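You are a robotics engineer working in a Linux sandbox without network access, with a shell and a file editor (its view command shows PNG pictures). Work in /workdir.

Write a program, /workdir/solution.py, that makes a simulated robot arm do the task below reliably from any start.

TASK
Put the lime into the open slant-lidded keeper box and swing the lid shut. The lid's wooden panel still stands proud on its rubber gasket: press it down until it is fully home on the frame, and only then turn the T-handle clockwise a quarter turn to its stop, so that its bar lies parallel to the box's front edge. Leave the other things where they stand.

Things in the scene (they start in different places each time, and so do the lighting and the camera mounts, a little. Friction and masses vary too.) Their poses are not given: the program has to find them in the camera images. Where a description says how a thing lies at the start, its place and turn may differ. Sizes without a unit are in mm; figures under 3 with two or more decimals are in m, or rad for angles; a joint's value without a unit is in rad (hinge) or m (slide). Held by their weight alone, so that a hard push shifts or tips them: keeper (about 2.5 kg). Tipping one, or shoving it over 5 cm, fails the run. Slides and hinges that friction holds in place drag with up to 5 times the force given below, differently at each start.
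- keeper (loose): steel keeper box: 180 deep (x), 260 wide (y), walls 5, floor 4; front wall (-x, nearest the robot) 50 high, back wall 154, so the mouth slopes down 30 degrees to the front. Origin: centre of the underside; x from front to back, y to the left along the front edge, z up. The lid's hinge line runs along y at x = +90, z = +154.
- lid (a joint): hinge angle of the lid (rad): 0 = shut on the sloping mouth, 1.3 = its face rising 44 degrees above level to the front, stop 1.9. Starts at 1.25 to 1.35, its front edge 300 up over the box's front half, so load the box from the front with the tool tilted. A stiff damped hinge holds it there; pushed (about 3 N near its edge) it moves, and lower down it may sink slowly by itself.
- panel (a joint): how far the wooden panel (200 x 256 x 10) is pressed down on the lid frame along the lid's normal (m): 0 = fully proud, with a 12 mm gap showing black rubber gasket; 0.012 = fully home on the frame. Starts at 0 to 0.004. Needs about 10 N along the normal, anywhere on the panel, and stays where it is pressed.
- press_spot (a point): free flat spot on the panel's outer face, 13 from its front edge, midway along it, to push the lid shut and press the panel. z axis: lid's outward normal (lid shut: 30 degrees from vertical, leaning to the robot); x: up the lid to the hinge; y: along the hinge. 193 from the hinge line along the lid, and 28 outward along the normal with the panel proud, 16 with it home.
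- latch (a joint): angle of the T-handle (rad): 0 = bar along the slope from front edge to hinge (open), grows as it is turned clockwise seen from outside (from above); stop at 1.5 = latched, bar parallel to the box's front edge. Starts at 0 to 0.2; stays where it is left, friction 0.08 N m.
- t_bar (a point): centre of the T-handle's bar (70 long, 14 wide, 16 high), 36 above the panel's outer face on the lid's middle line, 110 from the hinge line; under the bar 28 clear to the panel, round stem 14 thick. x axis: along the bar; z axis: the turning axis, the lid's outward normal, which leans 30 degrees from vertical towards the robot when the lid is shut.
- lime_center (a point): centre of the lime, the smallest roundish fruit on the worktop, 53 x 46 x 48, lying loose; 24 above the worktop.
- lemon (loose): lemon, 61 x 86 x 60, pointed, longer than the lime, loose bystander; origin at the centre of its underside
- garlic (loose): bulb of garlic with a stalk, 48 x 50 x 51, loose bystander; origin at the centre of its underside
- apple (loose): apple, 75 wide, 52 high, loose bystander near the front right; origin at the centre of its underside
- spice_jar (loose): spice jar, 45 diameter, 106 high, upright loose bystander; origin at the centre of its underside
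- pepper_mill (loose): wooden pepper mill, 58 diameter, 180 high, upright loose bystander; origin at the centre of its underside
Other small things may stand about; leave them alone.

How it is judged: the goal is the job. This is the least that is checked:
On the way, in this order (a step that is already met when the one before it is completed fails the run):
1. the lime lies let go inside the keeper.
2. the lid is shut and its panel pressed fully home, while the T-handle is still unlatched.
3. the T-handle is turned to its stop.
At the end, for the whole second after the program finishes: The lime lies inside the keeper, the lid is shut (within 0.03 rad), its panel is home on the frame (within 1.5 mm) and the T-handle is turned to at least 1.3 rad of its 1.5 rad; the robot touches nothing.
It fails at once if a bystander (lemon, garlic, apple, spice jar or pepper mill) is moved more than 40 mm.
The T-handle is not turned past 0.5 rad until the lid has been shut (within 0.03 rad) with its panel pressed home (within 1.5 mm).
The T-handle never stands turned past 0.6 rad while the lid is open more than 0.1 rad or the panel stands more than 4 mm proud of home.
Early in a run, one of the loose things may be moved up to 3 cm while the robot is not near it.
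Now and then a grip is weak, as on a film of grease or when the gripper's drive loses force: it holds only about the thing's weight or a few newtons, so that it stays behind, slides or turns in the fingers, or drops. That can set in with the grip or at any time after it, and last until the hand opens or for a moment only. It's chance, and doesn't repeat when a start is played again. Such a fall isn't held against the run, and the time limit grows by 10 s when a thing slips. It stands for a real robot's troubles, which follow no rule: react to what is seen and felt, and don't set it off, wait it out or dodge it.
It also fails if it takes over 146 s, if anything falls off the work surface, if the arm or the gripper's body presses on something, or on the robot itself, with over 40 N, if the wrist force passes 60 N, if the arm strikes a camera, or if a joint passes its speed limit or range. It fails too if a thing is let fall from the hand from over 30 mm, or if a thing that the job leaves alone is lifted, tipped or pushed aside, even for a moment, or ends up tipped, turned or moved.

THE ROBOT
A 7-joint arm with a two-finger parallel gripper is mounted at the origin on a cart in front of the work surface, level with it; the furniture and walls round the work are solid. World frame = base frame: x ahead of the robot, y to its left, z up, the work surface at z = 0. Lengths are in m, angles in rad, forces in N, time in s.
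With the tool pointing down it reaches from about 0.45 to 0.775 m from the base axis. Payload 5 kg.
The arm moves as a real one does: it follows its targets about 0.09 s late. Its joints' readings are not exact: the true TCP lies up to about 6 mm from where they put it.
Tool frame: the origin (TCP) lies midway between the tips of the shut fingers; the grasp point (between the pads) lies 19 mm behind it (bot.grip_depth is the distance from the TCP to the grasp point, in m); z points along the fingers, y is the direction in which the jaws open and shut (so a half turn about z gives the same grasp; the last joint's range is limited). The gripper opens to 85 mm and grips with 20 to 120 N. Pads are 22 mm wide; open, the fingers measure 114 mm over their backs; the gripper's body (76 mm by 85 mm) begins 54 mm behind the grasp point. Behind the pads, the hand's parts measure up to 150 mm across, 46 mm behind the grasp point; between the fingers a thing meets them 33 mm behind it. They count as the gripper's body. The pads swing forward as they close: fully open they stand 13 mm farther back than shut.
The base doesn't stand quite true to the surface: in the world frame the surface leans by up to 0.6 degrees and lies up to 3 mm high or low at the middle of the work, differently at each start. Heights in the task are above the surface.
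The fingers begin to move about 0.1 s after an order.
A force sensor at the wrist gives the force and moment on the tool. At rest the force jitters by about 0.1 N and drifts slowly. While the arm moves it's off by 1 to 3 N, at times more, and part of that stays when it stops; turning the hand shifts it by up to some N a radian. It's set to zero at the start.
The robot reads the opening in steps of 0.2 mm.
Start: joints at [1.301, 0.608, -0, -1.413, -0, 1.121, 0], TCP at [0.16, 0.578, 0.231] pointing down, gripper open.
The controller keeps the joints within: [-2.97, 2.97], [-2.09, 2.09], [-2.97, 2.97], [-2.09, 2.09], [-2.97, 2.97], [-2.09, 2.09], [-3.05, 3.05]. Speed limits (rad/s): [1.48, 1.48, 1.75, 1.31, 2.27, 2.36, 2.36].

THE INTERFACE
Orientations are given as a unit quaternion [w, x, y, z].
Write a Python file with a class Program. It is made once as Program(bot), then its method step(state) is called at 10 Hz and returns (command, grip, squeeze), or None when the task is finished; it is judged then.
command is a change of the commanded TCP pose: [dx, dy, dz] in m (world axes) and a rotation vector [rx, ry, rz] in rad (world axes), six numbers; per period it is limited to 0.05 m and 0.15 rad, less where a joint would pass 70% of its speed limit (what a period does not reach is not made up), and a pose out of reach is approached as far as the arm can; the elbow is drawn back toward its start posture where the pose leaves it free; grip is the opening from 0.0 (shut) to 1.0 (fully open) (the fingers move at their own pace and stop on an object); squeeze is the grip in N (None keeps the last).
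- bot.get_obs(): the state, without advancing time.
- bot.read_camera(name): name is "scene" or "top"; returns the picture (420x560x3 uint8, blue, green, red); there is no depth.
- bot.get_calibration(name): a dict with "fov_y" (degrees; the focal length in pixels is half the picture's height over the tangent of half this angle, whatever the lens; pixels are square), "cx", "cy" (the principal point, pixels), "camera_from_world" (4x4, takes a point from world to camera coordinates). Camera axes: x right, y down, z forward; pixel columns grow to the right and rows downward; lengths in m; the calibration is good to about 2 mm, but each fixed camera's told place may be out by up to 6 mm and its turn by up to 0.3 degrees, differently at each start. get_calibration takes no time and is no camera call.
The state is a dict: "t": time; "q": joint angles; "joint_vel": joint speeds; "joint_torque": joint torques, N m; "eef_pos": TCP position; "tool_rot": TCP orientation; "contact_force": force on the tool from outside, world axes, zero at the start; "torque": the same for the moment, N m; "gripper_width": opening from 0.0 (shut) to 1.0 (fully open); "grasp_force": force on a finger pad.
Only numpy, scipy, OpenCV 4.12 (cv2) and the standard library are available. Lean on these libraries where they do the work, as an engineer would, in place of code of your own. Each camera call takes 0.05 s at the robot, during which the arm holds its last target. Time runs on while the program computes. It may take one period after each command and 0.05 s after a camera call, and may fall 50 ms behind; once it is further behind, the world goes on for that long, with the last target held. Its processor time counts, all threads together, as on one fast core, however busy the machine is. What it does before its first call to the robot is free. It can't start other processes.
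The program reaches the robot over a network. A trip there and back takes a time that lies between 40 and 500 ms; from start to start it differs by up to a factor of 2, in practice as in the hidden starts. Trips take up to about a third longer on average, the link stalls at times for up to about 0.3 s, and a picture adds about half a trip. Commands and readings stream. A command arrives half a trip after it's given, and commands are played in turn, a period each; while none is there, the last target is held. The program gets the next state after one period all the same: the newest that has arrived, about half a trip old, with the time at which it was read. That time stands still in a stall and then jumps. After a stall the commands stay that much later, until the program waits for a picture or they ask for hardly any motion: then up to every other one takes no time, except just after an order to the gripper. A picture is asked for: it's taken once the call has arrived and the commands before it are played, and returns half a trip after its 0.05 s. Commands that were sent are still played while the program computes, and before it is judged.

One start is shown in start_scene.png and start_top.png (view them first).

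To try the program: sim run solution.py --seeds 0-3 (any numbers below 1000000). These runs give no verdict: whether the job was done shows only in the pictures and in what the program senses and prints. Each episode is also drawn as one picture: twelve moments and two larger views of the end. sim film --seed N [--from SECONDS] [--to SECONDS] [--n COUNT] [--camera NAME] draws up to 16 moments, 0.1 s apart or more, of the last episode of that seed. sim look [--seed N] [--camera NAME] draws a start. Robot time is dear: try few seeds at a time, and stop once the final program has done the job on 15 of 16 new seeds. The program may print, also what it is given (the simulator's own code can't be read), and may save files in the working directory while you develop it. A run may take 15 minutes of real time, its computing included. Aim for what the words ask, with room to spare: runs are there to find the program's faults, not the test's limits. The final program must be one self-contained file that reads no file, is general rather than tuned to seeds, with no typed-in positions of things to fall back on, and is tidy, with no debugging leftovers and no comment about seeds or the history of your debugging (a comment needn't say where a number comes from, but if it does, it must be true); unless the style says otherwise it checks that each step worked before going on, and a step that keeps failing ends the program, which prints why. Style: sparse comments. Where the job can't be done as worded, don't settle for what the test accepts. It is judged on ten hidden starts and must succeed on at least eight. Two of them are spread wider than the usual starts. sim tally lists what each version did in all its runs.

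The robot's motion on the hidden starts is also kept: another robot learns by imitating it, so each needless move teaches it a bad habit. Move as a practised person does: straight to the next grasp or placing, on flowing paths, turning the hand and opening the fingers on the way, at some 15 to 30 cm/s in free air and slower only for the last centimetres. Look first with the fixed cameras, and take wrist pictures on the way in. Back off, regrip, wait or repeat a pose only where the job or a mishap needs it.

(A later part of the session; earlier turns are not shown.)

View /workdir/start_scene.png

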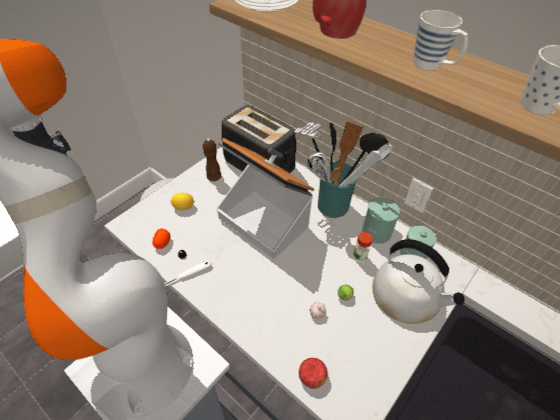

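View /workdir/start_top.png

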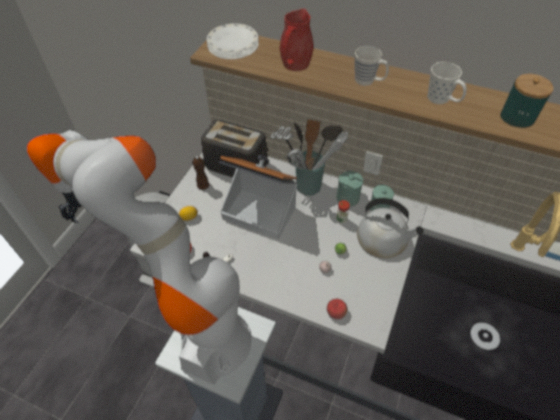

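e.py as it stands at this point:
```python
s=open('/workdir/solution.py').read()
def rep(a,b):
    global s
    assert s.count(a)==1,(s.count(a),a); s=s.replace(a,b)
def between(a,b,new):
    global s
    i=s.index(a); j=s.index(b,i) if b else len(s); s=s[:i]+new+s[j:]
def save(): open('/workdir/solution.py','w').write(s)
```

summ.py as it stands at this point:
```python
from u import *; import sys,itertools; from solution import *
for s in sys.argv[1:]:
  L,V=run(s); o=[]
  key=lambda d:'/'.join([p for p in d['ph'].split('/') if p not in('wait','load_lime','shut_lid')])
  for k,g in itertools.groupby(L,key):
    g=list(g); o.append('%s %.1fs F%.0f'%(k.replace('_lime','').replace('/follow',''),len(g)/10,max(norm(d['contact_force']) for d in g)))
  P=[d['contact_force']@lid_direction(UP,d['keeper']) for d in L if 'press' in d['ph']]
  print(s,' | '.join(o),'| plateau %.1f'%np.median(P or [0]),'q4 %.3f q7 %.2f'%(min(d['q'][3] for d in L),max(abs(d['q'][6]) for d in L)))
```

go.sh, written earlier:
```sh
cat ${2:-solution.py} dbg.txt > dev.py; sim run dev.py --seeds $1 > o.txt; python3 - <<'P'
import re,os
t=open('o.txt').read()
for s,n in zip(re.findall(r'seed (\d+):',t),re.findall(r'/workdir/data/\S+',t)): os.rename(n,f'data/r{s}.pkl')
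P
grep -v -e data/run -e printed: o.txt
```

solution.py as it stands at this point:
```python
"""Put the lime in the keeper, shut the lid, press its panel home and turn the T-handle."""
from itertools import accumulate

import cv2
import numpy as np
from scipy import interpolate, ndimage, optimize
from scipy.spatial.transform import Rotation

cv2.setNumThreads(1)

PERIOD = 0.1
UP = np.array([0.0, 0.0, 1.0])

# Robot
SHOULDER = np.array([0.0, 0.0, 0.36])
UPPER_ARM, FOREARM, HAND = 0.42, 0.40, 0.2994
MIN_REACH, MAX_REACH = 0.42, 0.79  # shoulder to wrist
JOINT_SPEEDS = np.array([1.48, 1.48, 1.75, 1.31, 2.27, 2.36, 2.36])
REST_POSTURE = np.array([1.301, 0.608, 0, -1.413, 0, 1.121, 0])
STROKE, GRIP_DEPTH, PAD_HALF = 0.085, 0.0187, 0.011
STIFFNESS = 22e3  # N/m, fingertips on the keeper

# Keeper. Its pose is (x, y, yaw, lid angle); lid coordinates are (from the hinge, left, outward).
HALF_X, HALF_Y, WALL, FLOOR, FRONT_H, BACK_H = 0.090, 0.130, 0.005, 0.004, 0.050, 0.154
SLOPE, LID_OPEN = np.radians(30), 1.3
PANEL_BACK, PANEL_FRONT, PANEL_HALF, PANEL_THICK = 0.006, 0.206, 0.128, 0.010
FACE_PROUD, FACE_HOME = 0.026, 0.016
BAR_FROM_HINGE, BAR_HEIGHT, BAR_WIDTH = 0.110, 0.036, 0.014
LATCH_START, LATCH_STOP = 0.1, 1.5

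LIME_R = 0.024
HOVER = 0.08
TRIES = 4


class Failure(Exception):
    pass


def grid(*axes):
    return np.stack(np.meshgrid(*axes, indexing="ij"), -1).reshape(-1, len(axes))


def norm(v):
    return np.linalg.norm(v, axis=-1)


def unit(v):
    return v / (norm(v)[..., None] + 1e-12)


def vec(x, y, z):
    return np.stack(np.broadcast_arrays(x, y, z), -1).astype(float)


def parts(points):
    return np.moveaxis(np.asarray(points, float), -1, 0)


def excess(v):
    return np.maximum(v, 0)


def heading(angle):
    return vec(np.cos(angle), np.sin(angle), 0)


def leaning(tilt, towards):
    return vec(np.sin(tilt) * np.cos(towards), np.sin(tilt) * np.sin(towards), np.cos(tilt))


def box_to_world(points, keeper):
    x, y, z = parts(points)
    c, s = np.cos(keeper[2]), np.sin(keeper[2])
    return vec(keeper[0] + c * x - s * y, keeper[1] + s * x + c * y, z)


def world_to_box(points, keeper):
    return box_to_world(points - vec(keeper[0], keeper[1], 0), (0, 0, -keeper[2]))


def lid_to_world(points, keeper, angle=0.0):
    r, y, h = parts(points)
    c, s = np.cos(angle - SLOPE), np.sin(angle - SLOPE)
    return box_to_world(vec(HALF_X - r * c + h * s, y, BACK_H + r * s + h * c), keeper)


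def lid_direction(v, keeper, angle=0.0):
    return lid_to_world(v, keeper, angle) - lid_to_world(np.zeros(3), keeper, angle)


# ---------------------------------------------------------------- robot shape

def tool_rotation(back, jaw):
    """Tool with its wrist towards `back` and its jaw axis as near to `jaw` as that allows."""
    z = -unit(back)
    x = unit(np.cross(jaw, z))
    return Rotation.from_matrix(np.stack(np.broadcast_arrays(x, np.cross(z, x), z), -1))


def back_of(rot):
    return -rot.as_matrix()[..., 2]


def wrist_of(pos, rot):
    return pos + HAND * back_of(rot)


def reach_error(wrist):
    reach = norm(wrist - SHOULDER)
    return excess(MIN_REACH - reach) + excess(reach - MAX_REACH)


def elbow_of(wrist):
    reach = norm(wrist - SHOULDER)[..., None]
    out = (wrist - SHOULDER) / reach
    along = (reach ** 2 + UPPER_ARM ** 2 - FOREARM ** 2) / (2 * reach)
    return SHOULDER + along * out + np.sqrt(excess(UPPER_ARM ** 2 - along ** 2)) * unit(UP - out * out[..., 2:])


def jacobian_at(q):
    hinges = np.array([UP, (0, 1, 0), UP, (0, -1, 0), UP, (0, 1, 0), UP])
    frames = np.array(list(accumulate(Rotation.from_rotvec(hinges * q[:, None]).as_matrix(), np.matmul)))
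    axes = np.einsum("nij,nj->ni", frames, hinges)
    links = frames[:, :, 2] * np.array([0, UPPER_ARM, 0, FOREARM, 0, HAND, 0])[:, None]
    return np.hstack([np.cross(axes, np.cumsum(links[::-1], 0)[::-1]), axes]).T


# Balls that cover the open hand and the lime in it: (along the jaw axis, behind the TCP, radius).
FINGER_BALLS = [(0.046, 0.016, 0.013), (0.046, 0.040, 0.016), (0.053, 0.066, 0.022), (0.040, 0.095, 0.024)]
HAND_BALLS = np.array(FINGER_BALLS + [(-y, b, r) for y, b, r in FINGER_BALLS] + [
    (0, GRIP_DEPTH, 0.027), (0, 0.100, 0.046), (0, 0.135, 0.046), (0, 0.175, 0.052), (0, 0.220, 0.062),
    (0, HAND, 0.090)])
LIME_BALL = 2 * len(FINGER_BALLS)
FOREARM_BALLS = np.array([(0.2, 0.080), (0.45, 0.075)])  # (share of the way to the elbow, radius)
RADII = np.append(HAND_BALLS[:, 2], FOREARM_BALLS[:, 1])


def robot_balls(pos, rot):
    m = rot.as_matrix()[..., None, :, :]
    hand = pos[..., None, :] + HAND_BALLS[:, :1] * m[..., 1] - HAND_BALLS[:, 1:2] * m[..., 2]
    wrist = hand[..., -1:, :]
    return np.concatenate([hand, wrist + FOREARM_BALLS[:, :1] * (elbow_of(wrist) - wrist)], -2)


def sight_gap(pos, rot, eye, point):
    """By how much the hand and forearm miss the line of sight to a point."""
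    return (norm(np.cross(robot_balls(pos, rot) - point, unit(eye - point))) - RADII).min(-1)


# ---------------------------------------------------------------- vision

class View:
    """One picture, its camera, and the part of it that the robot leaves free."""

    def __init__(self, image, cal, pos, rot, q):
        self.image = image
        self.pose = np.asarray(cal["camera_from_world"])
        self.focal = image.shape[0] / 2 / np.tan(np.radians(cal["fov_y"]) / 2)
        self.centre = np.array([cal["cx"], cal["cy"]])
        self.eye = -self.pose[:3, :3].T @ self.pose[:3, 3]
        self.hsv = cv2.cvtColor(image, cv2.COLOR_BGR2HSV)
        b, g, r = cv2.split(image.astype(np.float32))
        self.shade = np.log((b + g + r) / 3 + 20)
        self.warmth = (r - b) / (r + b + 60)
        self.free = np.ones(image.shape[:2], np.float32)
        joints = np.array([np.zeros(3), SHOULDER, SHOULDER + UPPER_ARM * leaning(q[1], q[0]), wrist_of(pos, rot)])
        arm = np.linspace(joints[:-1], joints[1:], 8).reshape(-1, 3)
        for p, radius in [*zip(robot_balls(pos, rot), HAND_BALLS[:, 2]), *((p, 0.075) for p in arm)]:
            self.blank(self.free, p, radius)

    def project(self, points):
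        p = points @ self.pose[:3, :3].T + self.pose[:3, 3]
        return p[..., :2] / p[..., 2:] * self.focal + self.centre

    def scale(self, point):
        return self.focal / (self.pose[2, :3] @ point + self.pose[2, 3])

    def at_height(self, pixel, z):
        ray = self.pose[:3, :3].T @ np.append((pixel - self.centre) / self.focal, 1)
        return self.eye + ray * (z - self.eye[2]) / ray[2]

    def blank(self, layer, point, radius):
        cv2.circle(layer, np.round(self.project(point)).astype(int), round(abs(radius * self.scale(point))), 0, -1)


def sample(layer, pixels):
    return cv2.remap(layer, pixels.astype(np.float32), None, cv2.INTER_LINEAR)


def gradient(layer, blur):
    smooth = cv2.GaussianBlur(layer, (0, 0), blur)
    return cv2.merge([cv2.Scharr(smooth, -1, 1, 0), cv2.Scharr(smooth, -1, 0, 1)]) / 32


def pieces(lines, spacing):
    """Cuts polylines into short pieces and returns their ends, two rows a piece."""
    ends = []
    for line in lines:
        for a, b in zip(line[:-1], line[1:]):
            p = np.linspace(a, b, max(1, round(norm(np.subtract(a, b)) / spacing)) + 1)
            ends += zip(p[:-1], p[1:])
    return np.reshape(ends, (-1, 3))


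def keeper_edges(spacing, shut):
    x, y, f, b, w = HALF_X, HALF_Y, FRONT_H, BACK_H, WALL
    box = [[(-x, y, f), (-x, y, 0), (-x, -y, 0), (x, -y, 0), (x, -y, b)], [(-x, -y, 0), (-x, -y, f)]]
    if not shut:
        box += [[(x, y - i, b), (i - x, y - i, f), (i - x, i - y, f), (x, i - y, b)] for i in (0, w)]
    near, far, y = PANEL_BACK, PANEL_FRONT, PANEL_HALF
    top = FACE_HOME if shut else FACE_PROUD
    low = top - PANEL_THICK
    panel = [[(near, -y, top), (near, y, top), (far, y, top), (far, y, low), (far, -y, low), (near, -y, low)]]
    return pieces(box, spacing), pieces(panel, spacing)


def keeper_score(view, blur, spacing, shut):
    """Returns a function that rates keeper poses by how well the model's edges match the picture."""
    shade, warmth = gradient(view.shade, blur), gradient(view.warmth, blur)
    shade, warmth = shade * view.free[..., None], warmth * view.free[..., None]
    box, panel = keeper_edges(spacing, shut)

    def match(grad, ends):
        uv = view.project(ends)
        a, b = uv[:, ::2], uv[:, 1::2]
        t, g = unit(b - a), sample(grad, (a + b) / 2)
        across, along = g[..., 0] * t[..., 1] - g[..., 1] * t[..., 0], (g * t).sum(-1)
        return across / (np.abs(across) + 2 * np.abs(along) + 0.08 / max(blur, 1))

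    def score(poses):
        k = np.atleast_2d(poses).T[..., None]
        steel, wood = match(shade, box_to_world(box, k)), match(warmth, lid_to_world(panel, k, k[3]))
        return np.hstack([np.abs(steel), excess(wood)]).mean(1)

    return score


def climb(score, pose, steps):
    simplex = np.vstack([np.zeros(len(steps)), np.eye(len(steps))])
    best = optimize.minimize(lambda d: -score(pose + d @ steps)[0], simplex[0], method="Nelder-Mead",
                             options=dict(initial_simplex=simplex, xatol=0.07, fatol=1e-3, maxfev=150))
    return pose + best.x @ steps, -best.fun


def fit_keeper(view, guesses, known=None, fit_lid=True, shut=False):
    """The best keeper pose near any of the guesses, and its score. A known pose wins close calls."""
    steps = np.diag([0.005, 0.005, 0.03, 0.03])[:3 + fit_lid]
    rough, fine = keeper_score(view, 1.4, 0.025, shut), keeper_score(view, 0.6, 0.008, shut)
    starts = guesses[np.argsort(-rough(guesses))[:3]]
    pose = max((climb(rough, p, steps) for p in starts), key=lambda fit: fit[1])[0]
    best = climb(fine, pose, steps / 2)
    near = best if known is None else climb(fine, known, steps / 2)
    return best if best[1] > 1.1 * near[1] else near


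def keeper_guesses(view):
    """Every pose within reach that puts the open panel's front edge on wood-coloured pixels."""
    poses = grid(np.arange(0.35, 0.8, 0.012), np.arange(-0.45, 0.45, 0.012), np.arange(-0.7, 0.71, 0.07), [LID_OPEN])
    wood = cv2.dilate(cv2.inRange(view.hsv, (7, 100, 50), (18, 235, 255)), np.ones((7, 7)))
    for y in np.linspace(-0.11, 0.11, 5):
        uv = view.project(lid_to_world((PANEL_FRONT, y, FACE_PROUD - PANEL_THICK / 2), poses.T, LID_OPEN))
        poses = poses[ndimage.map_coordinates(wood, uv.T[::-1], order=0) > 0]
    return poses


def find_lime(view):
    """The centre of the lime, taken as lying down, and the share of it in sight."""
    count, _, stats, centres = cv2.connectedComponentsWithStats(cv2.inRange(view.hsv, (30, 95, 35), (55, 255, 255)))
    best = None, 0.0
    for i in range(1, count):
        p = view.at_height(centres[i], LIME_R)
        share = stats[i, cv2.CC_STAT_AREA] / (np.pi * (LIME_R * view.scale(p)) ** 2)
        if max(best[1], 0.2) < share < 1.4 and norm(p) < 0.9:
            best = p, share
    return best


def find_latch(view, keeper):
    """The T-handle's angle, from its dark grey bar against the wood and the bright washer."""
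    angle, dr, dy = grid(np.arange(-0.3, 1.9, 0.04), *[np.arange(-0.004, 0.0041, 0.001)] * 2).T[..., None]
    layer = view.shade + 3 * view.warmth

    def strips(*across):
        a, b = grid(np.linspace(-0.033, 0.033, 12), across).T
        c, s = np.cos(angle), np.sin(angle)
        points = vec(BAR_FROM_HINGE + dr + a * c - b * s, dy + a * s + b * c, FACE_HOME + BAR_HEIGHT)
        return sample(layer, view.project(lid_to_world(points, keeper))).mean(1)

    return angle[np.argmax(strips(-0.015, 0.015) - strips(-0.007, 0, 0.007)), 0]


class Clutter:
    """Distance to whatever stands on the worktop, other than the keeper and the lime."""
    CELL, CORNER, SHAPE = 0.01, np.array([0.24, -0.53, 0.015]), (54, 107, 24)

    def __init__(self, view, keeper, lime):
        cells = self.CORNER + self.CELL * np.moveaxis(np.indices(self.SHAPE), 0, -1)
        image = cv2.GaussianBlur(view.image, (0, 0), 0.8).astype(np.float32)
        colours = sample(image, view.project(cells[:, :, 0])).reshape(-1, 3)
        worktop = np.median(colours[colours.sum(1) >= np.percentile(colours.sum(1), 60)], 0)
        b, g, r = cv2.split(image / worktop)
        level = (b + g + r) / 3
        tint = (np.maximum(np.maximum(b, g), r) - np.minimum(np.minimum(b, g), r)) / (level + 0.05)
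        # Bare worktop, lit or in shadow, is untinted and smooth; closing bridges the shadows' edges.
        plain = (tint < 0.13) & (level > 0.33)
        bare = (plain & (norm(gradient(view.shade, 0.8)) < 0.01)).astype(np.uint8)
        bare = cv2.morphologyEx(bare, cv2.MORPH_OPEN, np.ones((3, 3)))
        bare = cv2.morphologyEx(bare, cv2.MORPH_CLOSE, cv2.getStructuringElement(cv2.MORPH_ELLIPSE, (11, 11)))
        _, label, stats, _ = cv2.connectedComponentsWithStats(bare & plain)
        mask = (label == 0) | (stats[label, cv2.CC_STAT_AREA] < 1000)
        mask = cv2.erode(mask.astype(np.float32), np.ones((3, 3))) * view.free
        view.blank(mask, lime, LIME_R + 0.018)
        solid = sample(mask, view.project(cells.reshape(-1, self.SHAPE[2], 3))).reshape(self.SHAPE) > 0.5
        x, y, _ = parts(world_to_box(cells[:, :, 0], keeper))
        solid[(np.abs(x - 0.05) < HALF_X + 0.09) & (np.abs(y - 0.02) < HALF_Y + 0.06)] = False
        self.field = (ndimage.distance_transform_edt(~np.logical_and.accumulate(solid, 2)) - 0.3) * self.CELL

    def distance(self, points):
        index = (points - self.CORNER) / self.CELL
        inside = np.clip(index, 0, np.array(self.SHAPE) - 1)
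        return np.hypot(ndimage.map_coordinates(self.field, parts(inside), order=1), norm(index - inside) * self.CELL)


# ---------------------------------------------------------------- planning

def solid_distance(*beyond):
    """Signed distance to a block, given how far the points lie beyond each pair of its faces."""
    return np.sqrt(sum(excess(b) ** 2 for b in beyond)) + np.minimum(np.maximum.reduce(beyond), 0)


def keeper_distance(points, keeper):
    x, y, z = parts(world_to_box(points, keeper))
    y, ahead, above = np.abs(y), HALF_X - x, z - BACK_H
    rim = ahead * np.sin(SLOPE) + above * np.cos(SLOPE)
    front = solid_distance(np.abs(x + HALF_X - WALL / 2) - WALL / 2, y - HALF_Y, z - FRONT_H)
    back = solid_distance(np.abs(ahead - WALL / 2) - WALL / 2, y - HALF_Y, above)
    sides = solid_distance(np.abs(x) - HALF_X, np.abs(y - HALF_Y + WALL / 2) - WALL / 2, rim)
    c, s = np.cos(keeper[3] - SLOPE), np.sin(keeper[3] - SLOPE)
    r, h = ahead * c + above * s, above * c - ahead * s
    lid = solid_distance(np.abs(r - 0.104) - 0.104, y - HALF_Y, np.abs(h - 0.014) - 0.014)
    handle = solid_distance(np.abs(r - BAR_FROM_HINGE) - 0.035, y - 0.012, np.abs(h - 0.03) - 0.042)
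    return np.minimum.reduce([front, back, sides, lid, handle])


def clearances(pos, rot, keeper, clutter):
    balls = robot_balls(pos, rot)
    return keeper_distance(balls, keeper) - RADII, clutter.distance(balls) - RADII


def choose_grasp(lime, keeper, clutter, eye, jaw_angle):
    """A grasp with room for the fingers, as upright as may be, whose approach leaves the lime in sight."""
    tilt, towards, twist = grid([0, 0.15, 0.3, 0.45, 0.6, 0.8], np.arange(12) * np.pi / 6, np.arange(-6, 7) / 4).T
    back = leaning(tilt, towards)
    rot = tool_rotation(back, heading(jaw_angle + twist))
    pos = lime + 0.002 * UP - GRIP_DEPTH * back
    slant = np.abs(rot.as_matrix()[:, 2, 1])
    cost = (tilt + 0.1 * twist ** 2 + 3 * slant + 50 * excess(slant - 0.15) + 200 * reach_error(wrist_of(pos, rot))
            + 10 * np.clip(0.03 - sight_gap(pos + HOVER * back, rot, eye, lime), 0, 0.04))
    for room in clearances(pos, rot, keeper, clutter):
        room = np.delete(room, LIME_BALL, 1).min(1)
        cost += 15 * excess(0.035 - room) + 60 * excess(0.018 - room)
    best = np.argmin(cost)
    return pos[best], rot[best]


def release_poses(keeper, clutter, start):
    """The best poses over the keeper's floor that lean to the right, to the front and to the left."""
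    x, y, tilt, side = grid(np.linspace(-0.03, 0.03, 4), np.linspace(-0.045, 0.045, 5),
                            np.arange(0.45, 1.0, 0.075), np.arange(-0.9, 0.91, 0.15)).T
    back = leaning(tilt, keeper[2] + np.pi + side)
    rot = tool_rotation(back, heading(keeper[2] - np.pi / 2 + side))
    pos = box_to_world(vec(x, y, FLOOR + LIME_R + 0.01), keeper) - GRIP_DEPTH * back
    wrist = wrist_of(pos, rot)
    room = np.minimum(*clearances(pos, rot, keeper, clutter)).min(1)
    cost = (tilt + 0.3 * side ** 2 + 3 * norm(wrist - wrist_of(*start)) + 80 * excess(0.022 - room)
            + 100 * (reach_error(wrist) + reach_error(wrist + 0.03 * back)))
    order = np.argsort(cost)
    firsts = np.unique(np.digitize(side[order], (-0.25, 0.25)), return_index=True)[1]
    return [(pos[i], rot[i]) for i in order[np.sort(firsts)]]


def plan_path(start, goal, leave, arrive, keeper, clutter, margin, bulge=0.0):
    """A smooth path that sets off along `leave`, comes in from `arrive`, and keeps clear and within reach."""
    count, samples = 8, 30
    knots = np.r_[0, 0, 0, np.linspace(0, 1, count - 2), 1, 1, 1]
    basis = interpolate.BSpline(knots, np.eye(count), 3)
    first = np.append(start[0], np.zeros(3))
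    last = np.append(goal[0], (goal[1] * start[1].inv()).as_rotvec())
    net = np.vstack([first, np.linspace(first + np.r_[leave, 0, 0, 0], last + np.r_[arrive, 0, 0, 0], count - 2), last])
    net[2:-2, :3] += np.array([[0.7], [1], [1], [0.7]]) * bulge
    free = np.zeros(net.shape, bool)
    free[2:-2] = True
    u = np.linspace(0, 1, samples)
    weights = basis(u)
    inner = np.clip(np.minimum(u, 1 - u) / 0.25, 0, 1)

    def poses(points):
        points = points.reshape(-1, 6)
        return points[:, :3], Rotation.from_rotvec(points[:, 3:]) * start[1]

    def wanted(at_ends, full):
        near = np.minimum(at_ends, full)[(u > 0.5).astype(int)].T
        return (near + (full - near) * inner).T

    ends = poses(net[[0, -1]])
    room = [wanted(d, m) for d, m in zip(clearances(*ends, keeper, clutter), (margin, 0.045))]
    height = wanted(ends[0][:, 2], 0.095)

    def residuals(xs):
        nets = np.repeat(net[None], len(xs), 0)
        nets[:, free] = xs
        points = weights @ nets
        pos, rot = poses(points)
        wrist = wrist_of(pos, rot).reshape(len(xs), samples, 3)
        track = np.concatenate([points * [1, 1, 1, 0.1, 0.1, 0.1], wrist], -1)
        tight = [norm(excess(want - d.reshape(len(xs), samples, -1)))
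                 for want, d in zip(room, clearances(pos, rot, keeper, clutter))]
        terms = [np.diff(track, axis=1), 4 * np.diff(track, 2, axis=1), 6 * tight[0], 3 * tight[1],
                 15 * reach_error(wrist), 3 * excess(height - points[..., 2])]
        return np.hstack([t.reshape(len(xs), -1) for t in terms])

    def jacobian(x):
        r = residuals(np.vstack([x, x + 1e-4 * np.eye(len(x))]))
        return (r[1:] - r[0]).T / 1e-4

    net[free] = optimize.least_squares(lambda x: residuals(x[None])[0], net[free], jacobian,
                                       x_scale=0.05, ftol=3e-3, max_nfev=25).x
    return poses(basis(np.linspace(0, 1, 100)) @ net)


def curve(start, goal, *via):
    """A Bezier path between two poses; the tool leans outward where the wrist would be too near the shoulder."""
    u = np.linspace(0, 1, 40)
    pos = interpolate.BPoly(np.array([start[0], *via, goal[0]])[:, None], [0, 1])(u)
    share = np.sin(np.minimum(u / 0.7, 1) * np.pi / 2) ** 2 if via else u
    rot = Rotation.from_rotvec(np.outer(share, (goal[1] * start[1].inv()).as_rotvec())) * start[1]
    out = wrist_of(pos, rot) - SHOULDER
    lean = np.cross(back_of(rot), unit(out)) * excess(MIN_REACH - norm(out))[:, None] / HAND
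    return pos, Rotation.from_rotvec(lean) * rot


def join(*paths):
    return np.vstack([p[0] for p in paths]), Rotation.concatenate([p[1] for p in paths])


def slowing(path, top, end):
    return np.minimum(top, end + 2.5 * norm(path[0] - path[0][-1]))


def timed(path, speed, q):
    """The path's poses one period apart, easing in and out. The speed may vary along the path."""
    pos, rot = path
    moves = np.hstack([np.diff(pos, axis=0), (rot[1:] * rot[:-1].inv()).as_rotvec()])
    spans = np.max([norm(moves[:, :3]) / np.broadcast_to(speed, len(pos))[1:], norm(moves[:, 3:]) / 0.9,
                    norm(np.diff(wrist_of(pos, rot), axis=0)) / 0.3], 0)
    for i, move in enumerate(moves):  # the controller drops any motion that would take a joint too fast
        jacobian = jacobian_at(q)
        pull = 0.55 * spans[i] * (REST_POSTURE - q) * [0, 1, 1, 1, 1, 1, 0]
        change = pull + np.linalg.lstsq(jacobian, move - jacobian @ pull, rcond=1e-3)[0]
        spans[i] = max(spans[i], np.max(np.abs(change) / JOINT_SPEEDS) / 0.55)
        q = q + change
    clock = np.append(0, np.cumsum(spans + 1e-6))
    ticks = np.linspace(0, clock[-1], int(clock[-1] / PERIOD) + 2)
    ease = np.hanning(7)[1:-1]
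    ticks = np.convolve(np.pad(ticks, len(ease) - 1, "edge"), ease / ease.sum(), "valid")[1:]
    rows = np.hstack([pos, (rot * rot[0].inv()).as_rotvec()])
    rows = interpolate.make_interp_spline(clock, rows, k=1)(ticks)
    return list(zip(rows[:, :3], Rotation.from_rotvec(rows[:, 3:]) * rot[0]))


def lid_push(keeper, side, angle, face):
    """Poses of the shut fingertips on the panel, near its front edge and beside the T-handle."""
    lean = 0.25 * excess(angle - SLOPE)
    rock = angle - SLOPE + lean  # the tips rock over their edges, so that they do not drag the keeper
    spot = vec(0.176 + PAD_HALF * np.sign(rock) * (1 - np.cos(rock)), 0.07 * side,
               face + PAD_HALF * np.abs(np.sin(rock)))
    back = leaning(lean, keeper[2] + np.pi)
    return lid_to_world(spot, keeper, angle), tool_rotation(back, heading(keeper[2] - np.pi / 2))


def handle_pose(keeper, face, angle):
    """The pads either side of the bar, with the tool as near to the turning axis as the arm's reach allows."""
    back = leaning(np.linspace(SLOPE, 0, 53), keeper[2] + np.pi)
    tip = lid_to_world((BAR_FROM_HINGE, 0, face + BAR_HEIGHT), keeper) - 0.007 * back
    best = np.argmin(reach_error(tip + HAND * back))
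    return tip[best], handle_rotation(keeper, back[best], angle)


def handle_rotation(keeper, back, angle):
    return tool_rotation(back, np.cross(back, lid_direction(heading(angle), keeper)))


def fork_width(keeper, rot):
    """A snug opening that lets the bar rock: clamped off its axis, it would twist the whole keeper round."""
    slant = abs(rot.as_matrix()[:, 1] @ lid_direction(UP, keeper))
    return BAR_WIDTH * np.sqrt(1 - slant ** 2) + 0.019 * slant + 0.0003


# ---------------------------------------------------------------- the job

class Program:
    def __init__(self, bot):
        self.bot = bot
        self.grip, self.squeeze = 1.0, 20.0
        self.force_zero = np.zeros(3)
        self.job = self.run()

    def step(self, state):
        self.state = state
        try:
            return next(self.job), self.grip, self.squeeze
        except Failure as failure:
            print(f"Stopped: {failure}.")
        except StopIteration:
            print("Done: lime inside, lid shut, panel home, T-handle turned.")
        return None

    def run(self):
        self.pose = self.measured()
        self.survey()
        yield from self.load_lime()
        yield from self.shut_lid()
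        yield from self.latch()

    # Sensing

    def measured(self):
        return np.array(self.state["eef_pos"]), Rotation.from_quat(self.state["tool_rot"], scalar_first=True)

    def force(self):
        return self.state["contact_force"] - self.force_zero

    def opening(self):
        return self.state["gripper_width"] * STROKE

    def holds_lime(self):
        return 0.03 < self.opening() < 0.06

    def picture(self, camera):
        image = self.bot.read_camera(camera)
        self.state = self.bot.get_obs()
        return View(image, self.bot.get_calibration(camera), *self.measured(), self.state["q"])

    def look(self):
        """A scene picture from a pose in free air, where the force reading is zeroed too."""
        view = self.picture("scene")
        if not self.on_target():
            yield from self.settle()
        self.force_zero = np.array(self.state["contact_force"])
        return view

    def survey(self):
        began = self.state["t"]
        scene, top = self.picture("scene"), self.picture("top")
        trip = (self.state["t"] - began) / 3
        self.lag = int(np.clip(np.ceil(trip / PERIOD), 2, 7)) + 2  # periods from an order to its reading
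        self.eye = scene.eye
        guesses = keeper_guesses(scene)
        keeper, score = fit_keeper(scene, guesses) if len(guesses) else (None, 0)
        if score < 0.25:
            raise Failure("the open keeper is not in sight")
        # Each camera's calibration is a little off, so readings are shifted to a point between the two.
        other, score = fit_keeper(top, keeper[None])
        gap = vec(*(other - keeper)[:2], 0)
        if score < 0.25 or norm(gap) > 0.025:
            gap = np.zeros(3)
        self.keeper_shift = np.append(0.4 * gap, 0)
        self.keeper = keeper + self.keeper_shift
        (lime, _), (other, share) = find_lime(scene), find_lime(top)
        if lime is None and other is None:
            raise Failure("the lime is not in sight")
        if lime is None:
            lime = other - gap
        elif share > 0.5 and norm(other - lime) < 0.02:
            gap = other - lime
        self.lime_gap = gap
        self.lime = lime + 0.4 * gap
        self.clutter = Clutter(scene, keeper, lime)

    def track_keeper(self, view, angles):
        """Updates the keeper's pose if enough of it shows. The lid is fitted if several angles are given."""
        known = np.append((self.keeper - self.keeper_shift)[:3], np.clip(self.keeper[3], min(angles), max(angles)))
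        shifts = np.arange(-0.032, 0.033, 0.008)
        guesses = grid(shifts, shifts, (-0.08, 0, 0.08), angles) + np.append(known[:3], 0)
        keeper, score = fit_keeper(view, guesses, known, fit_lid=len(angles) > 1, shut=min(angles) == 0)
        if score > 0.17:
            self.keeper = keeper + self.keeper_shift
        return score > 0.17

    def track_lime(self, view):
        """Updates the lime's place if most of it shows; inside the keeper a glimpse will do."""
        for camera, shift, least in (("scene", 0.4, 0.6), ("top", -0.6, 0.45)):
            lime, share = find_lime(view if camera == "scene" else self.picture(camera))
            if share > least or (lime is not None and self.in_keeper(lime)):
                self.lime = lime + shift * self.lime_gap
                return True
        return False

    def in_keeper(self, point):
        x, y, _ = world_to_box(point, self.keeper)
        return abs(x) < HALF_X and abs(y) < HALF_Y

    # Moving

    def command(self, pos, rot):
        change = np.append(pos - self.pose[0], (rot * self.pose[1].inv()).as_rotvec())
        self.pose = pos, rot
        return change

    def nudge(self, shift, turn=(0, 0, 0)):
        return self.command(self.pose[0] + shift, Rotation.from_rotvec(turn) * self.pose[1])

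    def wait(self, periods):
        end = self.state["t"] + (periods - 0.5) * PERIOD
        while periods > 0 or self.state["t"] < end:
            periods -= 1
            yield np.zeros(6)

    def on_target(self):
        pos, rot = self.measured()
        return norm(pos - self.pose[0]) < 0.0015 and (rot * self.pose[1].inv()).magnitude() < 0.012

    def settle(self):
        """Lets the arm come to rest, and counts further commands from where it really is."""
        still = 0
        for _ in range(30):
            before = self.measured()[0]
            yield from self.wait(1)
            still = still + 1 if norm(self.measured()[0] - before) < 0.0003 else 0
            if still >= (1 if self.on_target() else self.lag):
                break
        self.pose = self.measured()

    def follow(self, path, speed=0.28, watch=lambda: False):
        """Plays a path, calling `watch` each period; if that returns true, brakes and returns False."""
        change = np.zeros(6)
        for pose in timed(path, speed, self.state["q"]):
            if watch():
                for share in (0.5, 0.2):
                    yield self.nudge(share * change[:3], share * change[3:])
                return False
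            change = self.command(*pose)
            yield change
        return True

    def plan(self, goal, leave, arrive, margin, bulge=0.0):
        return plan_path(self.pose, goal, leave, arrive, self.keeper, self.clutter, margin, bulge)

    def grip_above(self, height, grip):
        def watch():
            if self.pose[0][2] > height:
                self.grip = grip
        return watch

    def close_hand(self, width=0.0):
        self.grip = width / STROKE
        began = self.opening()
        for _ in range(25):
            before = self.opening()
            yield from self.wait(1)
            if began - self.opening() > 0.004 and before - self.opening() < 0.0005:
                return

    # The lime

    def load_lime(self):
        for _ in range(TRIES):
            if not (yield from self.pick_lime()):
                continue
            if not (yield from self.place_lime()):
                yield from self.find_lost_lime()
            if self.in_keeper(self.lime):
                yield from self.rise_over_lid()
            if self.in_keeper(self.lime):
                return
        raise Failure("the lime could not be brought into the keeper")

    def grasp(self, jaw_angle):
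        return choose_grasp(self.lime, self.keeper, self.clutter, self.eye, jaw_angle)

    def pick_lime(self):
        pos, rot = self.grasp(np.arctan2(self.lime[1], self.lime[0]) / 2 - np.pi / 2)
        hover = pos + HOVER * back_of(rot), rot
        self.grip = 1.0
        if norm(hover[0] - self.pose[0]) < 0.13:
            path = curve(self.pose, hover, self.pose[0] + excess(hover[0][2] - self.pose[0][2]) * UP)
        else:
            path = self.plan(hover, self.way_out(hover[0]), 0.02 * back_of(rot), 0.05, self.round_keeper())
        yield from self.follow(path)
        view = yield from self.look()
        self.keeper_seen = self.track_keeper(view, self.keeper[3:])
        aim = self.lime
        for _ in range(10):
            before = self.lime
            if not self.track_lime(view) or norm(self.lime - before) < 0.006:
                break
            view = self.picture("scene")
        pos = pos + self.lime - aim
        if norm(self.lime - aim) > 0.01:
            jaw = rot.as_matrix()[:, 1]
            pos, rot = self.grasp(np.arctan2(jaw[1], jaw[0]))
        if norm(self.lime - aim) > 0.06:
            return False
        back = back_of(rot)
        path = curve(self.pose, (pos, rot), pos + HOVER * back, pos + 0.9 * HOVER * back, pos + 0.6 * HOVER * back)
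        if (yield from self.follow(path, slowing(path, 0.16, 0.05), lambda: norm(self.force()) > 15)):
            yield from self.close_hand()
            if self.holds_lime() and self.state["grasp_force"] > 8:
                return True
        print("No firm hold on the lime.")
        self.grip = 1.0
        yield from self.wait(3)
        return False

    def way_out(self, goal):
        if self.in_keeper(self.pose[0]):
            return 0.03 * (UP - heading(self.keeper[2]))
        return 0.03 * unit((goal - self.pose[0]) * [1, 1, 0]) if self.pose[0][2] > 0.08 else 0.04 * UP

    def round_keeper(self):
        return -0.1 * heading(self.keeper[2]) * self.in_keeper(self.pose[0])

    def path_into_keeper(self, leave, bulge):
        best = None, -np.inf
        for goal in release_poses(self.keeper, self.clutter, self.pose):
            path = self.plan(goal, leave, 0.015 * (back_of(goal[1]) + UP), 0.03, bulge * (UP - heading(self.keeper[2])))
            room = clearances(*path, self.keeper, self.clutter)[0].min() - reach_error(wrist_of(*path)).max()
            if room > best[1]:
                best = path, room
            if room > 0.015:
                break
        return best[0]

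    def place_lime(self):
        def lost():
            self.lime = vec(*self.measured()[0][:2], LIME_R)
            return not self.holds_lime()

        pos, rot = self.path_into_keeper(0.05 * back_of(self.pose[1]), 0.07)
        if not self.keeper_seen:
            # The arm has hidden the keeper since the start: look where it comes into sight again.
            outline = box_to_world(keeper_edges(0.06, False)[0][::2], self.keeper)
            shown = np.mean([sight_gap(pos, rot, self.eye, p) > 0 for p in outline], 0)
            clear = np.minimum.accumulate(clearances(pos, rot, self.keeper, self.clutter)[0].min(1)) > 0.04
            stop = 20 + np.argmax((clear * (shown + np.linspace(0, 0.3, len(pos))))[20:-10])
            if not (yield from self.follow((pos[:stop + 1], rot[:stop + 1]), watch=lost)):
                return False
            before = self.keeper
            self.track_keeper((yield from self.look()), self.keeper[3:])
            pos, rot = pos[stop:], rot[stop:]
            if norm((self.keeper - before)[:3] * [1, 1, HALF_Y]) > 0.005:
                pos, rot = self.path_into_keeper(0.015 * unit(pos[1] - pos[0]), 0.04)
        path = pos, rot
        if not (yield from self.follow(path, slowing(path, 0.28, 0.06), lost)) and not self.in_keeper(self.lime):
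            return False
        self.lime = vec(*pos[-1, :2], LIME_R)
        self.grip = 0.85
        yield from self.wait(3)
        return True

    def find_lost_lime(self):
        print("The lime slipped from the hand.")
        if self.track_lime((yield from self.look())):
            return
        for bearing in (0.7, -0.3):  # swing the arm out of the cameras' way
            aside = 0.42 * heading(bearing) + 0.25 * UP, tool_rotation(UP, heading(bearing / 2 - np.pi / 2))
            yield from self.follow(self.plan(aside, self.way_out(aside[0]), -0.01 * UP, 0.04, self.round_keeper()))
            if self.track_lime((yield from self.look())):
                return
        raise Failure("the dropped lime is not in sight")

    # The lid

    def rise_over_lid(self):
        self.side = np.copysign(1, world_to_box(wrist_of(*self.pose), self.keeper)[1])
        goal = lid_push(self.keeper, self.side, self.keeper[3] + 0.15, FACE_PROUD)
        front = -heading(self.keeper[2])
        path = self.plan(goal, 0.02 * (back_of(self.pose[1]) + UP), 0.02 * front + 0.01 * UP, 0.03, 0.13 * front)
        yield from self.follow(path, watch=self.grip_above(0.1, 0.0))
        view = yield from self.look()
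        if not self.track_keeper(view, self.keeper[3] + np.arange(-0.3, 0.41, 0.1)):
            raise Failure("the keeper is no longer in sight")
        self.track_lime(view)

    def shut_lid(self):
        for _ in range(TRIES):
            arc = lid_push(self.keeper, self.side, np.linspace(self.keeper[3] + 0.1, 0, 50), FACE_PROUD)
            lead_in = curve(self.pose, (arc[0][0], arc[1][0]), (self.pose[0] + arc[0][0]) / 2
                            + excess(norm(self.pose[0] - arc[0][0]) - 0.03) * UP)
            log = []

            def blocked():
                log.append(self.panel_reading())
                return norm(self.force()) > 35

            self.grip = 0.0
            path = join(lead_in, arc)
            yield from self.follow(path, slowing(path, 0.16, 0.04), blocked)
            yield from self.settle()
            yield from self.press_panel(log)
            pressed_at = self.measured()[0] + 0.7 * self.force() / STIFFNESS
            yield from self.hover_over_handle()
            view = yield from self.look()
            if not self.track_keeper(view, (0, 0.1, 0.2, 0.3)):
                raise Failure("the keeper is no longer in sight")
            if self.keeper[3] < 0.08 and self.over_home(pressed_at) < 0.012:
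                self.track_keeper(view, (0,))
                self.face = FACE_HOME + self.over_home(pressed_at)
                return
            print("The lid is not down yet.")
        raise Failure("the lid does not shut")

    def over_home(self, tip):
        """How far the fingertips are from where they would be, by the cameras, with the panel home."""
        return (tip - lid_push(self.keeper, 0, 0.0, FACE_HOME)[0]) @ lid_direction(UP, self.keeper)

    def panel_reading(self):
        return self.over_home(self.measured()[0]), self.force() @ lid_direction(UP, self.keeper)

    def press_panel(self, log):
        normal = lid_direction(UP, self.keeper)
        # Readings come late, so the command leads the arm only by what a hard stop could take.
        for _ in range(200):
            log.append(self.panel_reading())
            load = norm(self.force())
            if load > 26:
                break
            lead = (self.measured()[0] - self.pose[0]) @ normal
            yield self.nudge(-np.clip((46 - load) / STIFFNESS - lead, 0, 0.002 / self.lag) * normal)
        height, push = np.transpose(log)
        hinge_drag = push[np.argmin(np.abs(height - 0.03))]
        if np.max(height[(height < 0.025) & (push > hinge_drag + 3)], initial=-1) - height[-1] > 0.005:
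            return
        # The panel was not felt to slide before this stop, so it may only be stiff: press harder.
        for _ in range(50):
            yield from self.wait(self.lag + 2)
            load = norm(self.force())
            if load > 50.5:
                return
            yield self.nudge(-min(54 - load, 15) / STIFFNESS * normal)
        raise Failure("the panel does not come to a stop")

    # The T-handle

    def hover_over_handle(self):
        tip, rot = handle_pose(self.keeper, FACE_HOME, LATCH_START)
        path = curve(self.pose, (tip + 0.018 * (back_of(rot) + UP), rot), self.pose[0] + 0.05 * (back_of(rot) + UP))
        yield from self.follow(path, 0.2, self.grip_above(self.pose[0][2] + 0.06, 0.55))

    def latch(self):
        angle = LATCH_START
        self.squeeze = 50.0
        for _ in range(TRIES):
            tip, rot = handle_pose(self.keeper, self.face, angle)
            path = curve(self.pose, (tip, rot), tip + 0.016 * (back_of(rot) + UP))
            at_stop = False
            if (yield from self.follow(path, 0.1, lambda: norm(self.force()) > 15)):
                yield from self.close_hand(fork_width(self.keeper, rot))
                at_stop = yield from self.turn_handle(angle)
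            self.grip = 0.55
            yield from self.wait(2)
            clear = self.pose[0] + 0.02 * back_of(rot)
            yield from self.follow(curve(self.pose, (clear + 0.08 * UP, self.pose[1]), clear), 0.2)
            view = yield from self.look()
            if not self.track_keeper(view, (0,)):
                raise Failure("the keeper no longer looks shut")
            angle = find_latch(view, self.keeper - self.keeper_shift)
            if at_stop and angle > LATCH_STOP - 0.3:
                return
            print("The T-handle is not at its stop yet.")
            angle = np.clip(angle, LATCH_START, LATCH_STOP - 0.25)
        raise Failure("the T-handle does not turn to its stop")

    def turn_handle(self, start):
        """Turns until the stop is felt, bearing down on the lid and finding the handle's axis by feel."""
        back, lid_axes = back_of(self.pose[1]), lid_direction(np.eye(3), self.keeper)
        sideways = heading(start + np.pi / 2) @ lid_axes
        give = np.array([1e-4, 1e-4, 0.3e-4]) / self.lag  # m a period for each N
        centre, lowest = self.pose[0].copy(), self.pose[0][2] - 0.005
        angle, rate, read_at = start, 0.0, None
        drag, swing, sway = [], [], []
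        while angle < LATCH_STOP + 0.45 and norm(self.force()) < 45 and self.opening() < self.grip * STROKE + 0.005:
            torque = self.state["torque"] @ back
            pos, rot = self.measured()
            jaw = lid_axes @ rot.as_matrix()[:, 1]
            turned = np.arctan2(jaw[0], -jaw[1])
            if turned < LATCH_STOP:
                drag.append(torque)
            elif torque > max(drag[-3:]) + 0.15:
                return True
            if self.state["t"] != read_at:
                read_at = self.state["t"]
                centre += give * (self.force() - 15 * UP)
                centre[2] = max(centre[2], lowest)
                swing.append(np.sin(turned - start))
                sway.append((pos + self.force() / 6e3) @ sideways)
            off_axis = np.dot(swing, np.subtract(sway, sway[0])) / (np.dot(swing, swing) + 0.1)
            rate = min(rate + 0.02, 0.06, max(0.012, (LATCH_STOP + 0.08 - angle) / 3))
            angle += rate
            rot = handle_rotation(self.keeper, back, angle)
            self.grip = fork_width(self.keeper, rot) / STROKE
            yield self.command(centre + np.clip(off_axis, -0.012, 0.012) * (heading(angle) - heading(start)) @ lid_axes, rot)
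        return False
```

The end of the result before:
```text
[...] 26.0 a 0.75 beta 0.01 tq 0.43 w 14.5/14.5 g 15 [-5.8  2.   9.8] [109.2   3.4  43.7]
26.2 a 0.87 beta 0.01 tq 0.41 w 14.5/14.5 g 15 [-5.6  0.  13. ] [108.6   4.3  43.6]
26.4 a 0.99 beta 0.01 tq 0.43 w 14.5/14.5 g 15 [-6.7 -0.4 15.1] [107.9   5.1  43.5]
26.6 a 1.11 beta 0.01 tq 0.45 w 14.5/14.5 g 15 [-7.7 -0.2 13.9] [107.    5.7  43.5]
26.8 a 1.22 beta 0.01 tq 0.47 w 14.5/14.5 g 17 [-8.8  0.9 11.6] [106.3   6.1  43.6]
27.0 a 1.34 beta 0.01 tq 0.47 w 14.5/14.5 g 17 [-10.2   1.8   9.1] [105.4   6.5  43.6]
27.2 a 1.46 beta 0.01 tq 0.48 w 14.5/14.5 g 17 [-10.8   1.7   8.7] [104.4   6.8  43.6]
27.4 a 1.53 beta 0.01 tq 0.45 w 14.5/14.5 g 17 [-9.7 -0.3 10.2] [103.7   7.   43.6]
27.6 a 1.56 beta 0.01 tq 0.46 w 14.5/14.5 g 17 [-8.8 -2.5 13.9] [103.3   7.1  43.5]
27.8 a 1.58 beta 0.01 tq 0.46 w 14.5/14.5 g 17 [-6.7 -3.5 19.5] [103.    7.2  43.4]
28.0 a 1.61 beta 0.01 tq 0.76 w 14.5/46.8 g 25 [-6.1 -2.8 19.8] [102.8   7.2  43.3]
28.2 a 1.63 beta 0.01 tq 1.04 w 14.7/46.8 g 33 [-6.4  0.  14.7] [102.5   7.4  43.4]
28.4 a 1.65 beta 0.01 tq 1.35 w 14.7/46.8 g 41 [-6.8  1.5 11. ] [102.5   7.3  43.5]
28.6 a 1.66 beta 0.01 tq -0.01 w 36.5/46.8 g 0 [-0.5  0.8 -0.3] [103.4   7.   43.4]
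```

```bash
cd /workdir; python3 - <<'E'
from e import *
rep('''        self.keeper_seen = self.track_keeper(view, self.keeper[3:])
''','''        near = clearances(*self.pose, self.keeper, self.clutter)[0].min() < 0.12
        self.keeper_checked = self.track_keeper(view, self.keeper[3:]) and near
''')
rep('''        if not self.keeper_seen:
            # The arm has hidden the keeper since the start: look where it comes into sight again.
''','''        if not self.keeper_checked:
            # The keeper may have been moved: glance at it from close by, where the arm does not hide it.
''')
rep("np.linspace(0, 0.3, len(pos))","np.linspace(0, 0.5, len(pos))")
rep("max(0.012, (LATCH","max(0.05 / self.lag, (LATCH")
save()
E
cat solution.py > inj.py; cat >> inj.py <<'E'
_P=Program
class Program(_P):
    n=0; tl=0; th=0
    def holds_lime(s):
        if s.n==0: s.n=1; return False          # first grasp reported as missed
        if s.n==1 and s.grip==0 and s.measured()[0][2]<.012 and s.pose[0][2]>s.measured()[0][2]+.0005: s.n=2; s.grip=.75   # lime stays behind
        if s.n==2 and s.measured()[0][2]<.09: return True
        if s.n==2: s.n=3; s.tl=1; return False
        return super().holds_lime()
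    def track_lime(s,v):
        if s.tl: s.tl-=1; return False
        return super().track_lime(v)
    def panel_reading(s): return super().panel_reading()[0],0.0
    def opening(s):
        if s.th==1 and s.state['t']>s.t0+1.2: s.th=2; return .03
        return super().opening()
    def turn_handle(s,a):
        if s.th==0: s.th=1; s.t0=s.state['t']
        return (yield from super().turn_handle(a))
E
bash go.sh 9-11 inj.py; python3 summ.py 9 10 11
```

```text
seed 9: ran (50.1 s, 0.71 s of it while the program computed)
  peaks (forces smoothed over 0.04 s; joint_speed as a share of its limit): {'wrist_N': 53.57, 'joint_speed': 0.54}
      t 4.9 keeper False [0. 0. 0.] 1.351
      t 4.9 lime True [-13.  19.] 0.83
      t 5.3 lime True [-0.  0.] 0.85
    No firm hold on the lime.
      t 8.9 keeper False [0. 0. 0.] 1.351
      t 8.9 lime True [1. 4.] 0.86
    The lime slipped from the hand.
      t 12.7 lime False [0. 0.] 0.86
      t 15.3 lime True [-38. -38.] 0.86
      t 18.0 keeper False [0. 0. 0.] 1.351
      t 18.0 lime True [0. 0.] 0.86
      t 21.9 keeper True [-0. -1.  6.] 1.351
      t 26.4 keeper True [ 0.  1. -7.] 1.35
      t 26.4 lime True [-38.  30.] 0.85
      t 37.6 keeper True [ 2. -1.  4.] -0.007
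      t 37.6 keeper True [-0. -0.  0.] 0.0
      t 40.6 turn False face err 1.0 [-2.8 -0.5  8.4] lag 5
      t 42.2 keeper True [ 0.  2. -9.] 0.0
      latch 0.78
    The T-handle is not at its stop yet.
      t 47.0 turn True face err 1.0 [-1.9 -0.2 10.1] lag 5
      t 48.6 keeper True [  1.   2. -10.] 0.0
      latch 1.42
    Done: lime inside, lid shut, panel home, T-handle turned.
seed 10: ran (51.59 s, 0.56 s of it while the program computed)
  peaks (forces smoothed over 0.04 s; joint_speed as a share of its limit): {'wrist_N': 52.31, 'joint_speed': 0.55}
      t 5.5 keeper True [-19.  10.   5.] 1.298
      t 5.5 lime True [-1.  1.] 0.74
    No firm hold on the lime.
      t 9.3 keeper True [ -1.  -2. -20.] 1.298
      t 9.3 lime True [2. 4.] 0.79
    The lime slipped from the hand.
      t 13.3 lime False [0. 0.] 0.82
      t 15.8 lime True [ 45. -61.] 0.81
      t 19.1 keeper True [-0.  0.  3.] 1.298
      t 19.1 lime True [-2.  0.] 0.75
      t 27.5 keeper True [5. 0. 2.] 1.303
      t 27.5 lime True [15. 11.] 0.78
      t 38.5 keeper True [ 2. -0. -8.] 0.01
      t 38.5 keeper True [-1.  0.  6.] 0.0
      t 41.5 turn False face err 3.6 [-4.4  1.7 10. ] lag 6
      t 43.2 keeper True [  3.   7. -40.] 0.0
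      latch 0.78
    The T-handle is not at its stop yet.
      t 48.5 turn True face err 3.6 [-4.6  0.  10.3] lag 6
      t 50.1 keeper True [  6.   3. -50.] 0.0
      latch 1.42
    Done: lime inside, lid shut, panel home, T-handle turned.
seed 11: ran (59.82 s, 0.68 s of it while the program computed)
  peaks (forces smoothed over 0.04 s; joint_speed as a share of its limit): {'wrist_N': 53.17, 'joint_speed': 0.53}
      t 4.1 keeper True [-0.  0.  1.] 1.3
      t 4.1 lime True [  6. -21.] 0.85
      t 5.0 lime True [-0.  0.] 0.84
    No firm hold on the lime.
      t 9.2 keeper True [0. 0. 2.] 1.3
      t 9.2 lime True [-2.  3.] 0.84
    The lime slipped from the hand.
      t 13.8 lime False [0. 0.] 0.85
      t 16.1 lime True [-59.  50.] 0.85
      t 18.0 keeper True [0. 0. 0.] 1.3
      t 18.0 lime True [0. 0.] 0.85
      t 26.5 keeper True [-0. -0. -0.] 1.3
      t 26.5 lime True [-32.  -3.] 0.83
      t 44.9 keeper True [ 1. -0. -0.] -0.017
      t 44.9 keeper True [-0. -0.  2.] 0.0
      t 48.3 turn False face err -8.3 [ 0.6  9.  10. ] lag 7
      t 50.2 keeper True [-0. -6. 20.] 0.0
      latch 0.82
    The T-handle is not at its stop yet.
      t 56.2 turn True face err -8.3 [ 0.9 -2.3 17.1] lag 7
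      t 58.2 keeper True [-5. -5. 15.] 0.0
      latch 1.50
    Done: lime inside, lid shut, panel home, T-handle turned.
seed 9 drawn, picture: /workdir/pics/film_44_9.png
seed 10 drawn, picture: /workdir/pics/film_44_10.png
seed 11 drawn, picture: /workdir/pics/film_44_11.png
3 run
9 pick 4.7s F3 | pick/close_hand 0.8s F15 | pick 0.3s F14 | pick 1.9s F13 | pick/close_hand 0.8s F14 | place 1.2s F14 | find_lost 2.1s F3 | pick 3.4s F2 | pick/close_hand 0.8s F14 | place 2.7s F14 | place 0.3s F1 | rise_over_lid 2.2s F3 | follow 2.5s F10 | settle 0.5s F10 | press_panel 6.1s F53 | hover_over_handle 1.3s F53 | latch 0.8s F2 | latch/close_hand 0.8s F1 | latch/turn_handle/turn_handle/turn_handle 1.3s F12 | latch 0.2s F9 | latch 2.3s F7 | latch/close_hand 0.8s F3 | latch/turn_handle/turn_handle/turn_handle 2.5s F9 | latch 0.2s F11 | latch 0.9s F13 |  0.1s F1 | plateau 9.7 q4 -2.071 q7 1.37
10 pick 5.1s F2 | pick/close_hand 0.9s F10 | pick 0.3s F10 | pick 1.9s F10 | pick/close_hand 0.9s F10 | place 1.3s F10 | find_lost 1.9s F4 | pick 3.9s F3 | pick/close_hand 0.9s F10 | place 3.1s F10 | place 0.3s F2 | rise_over_lid 2.3s F3 | follow 2.4s F5 | settle 0.5s F12 | press_panel 6.1s F53 | hover_over_handle 1.3s F53 | latch 0.8s F1 | latch/close_hand 0.8s F13 | latch/turn_handle/turn_handle/turn_handle 1.3s F12 | latch 0.2s F11 | latch 2.3s F9 | latch/close_hand 0.8s F7 | latch/turn_handle/turn_handle/turn_handle 3.0s F13 | latch 0.2s F11 | latch 0.9s F9 |  0.1s F2 | plateau 9.6 q4 -2.070 q7 2.04
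11 pick 3.1s F3 | pick/close_hand 1.1s F11 | pick 0.3s F11 | pick 1.9s F11 | pick/close_hand 1.1s F11 | place 1.5s F11 | find_lost 1.4s F2 | pick 2.3s F3 | pick/close_hand 1.1s F12 | place 2.7s F12 | place 0.3s F2 | rise_over_lid 2.4s F3 | follow 2.4s F6 | settle 0.7s F5 | press_panel 13.2s F53 | hover_over_handle 1.2s F54 | latch 0.9s F2 | latch/close_hand 1.0s F5 | latch/turn_handle/turn_handle/turn_handle 1.3s F12 | latch 0.2s F15 | latch 2.3s F15 | latch/close_hand 1.0s F28 | latch/turn_handle/turn_handle/turn_handle 3.5s F25 | latch 0.2s F17 | latch 0.9s F17 |  0.1s F2 | plateau 9.5 q4 -2.067 q7 1.97
```

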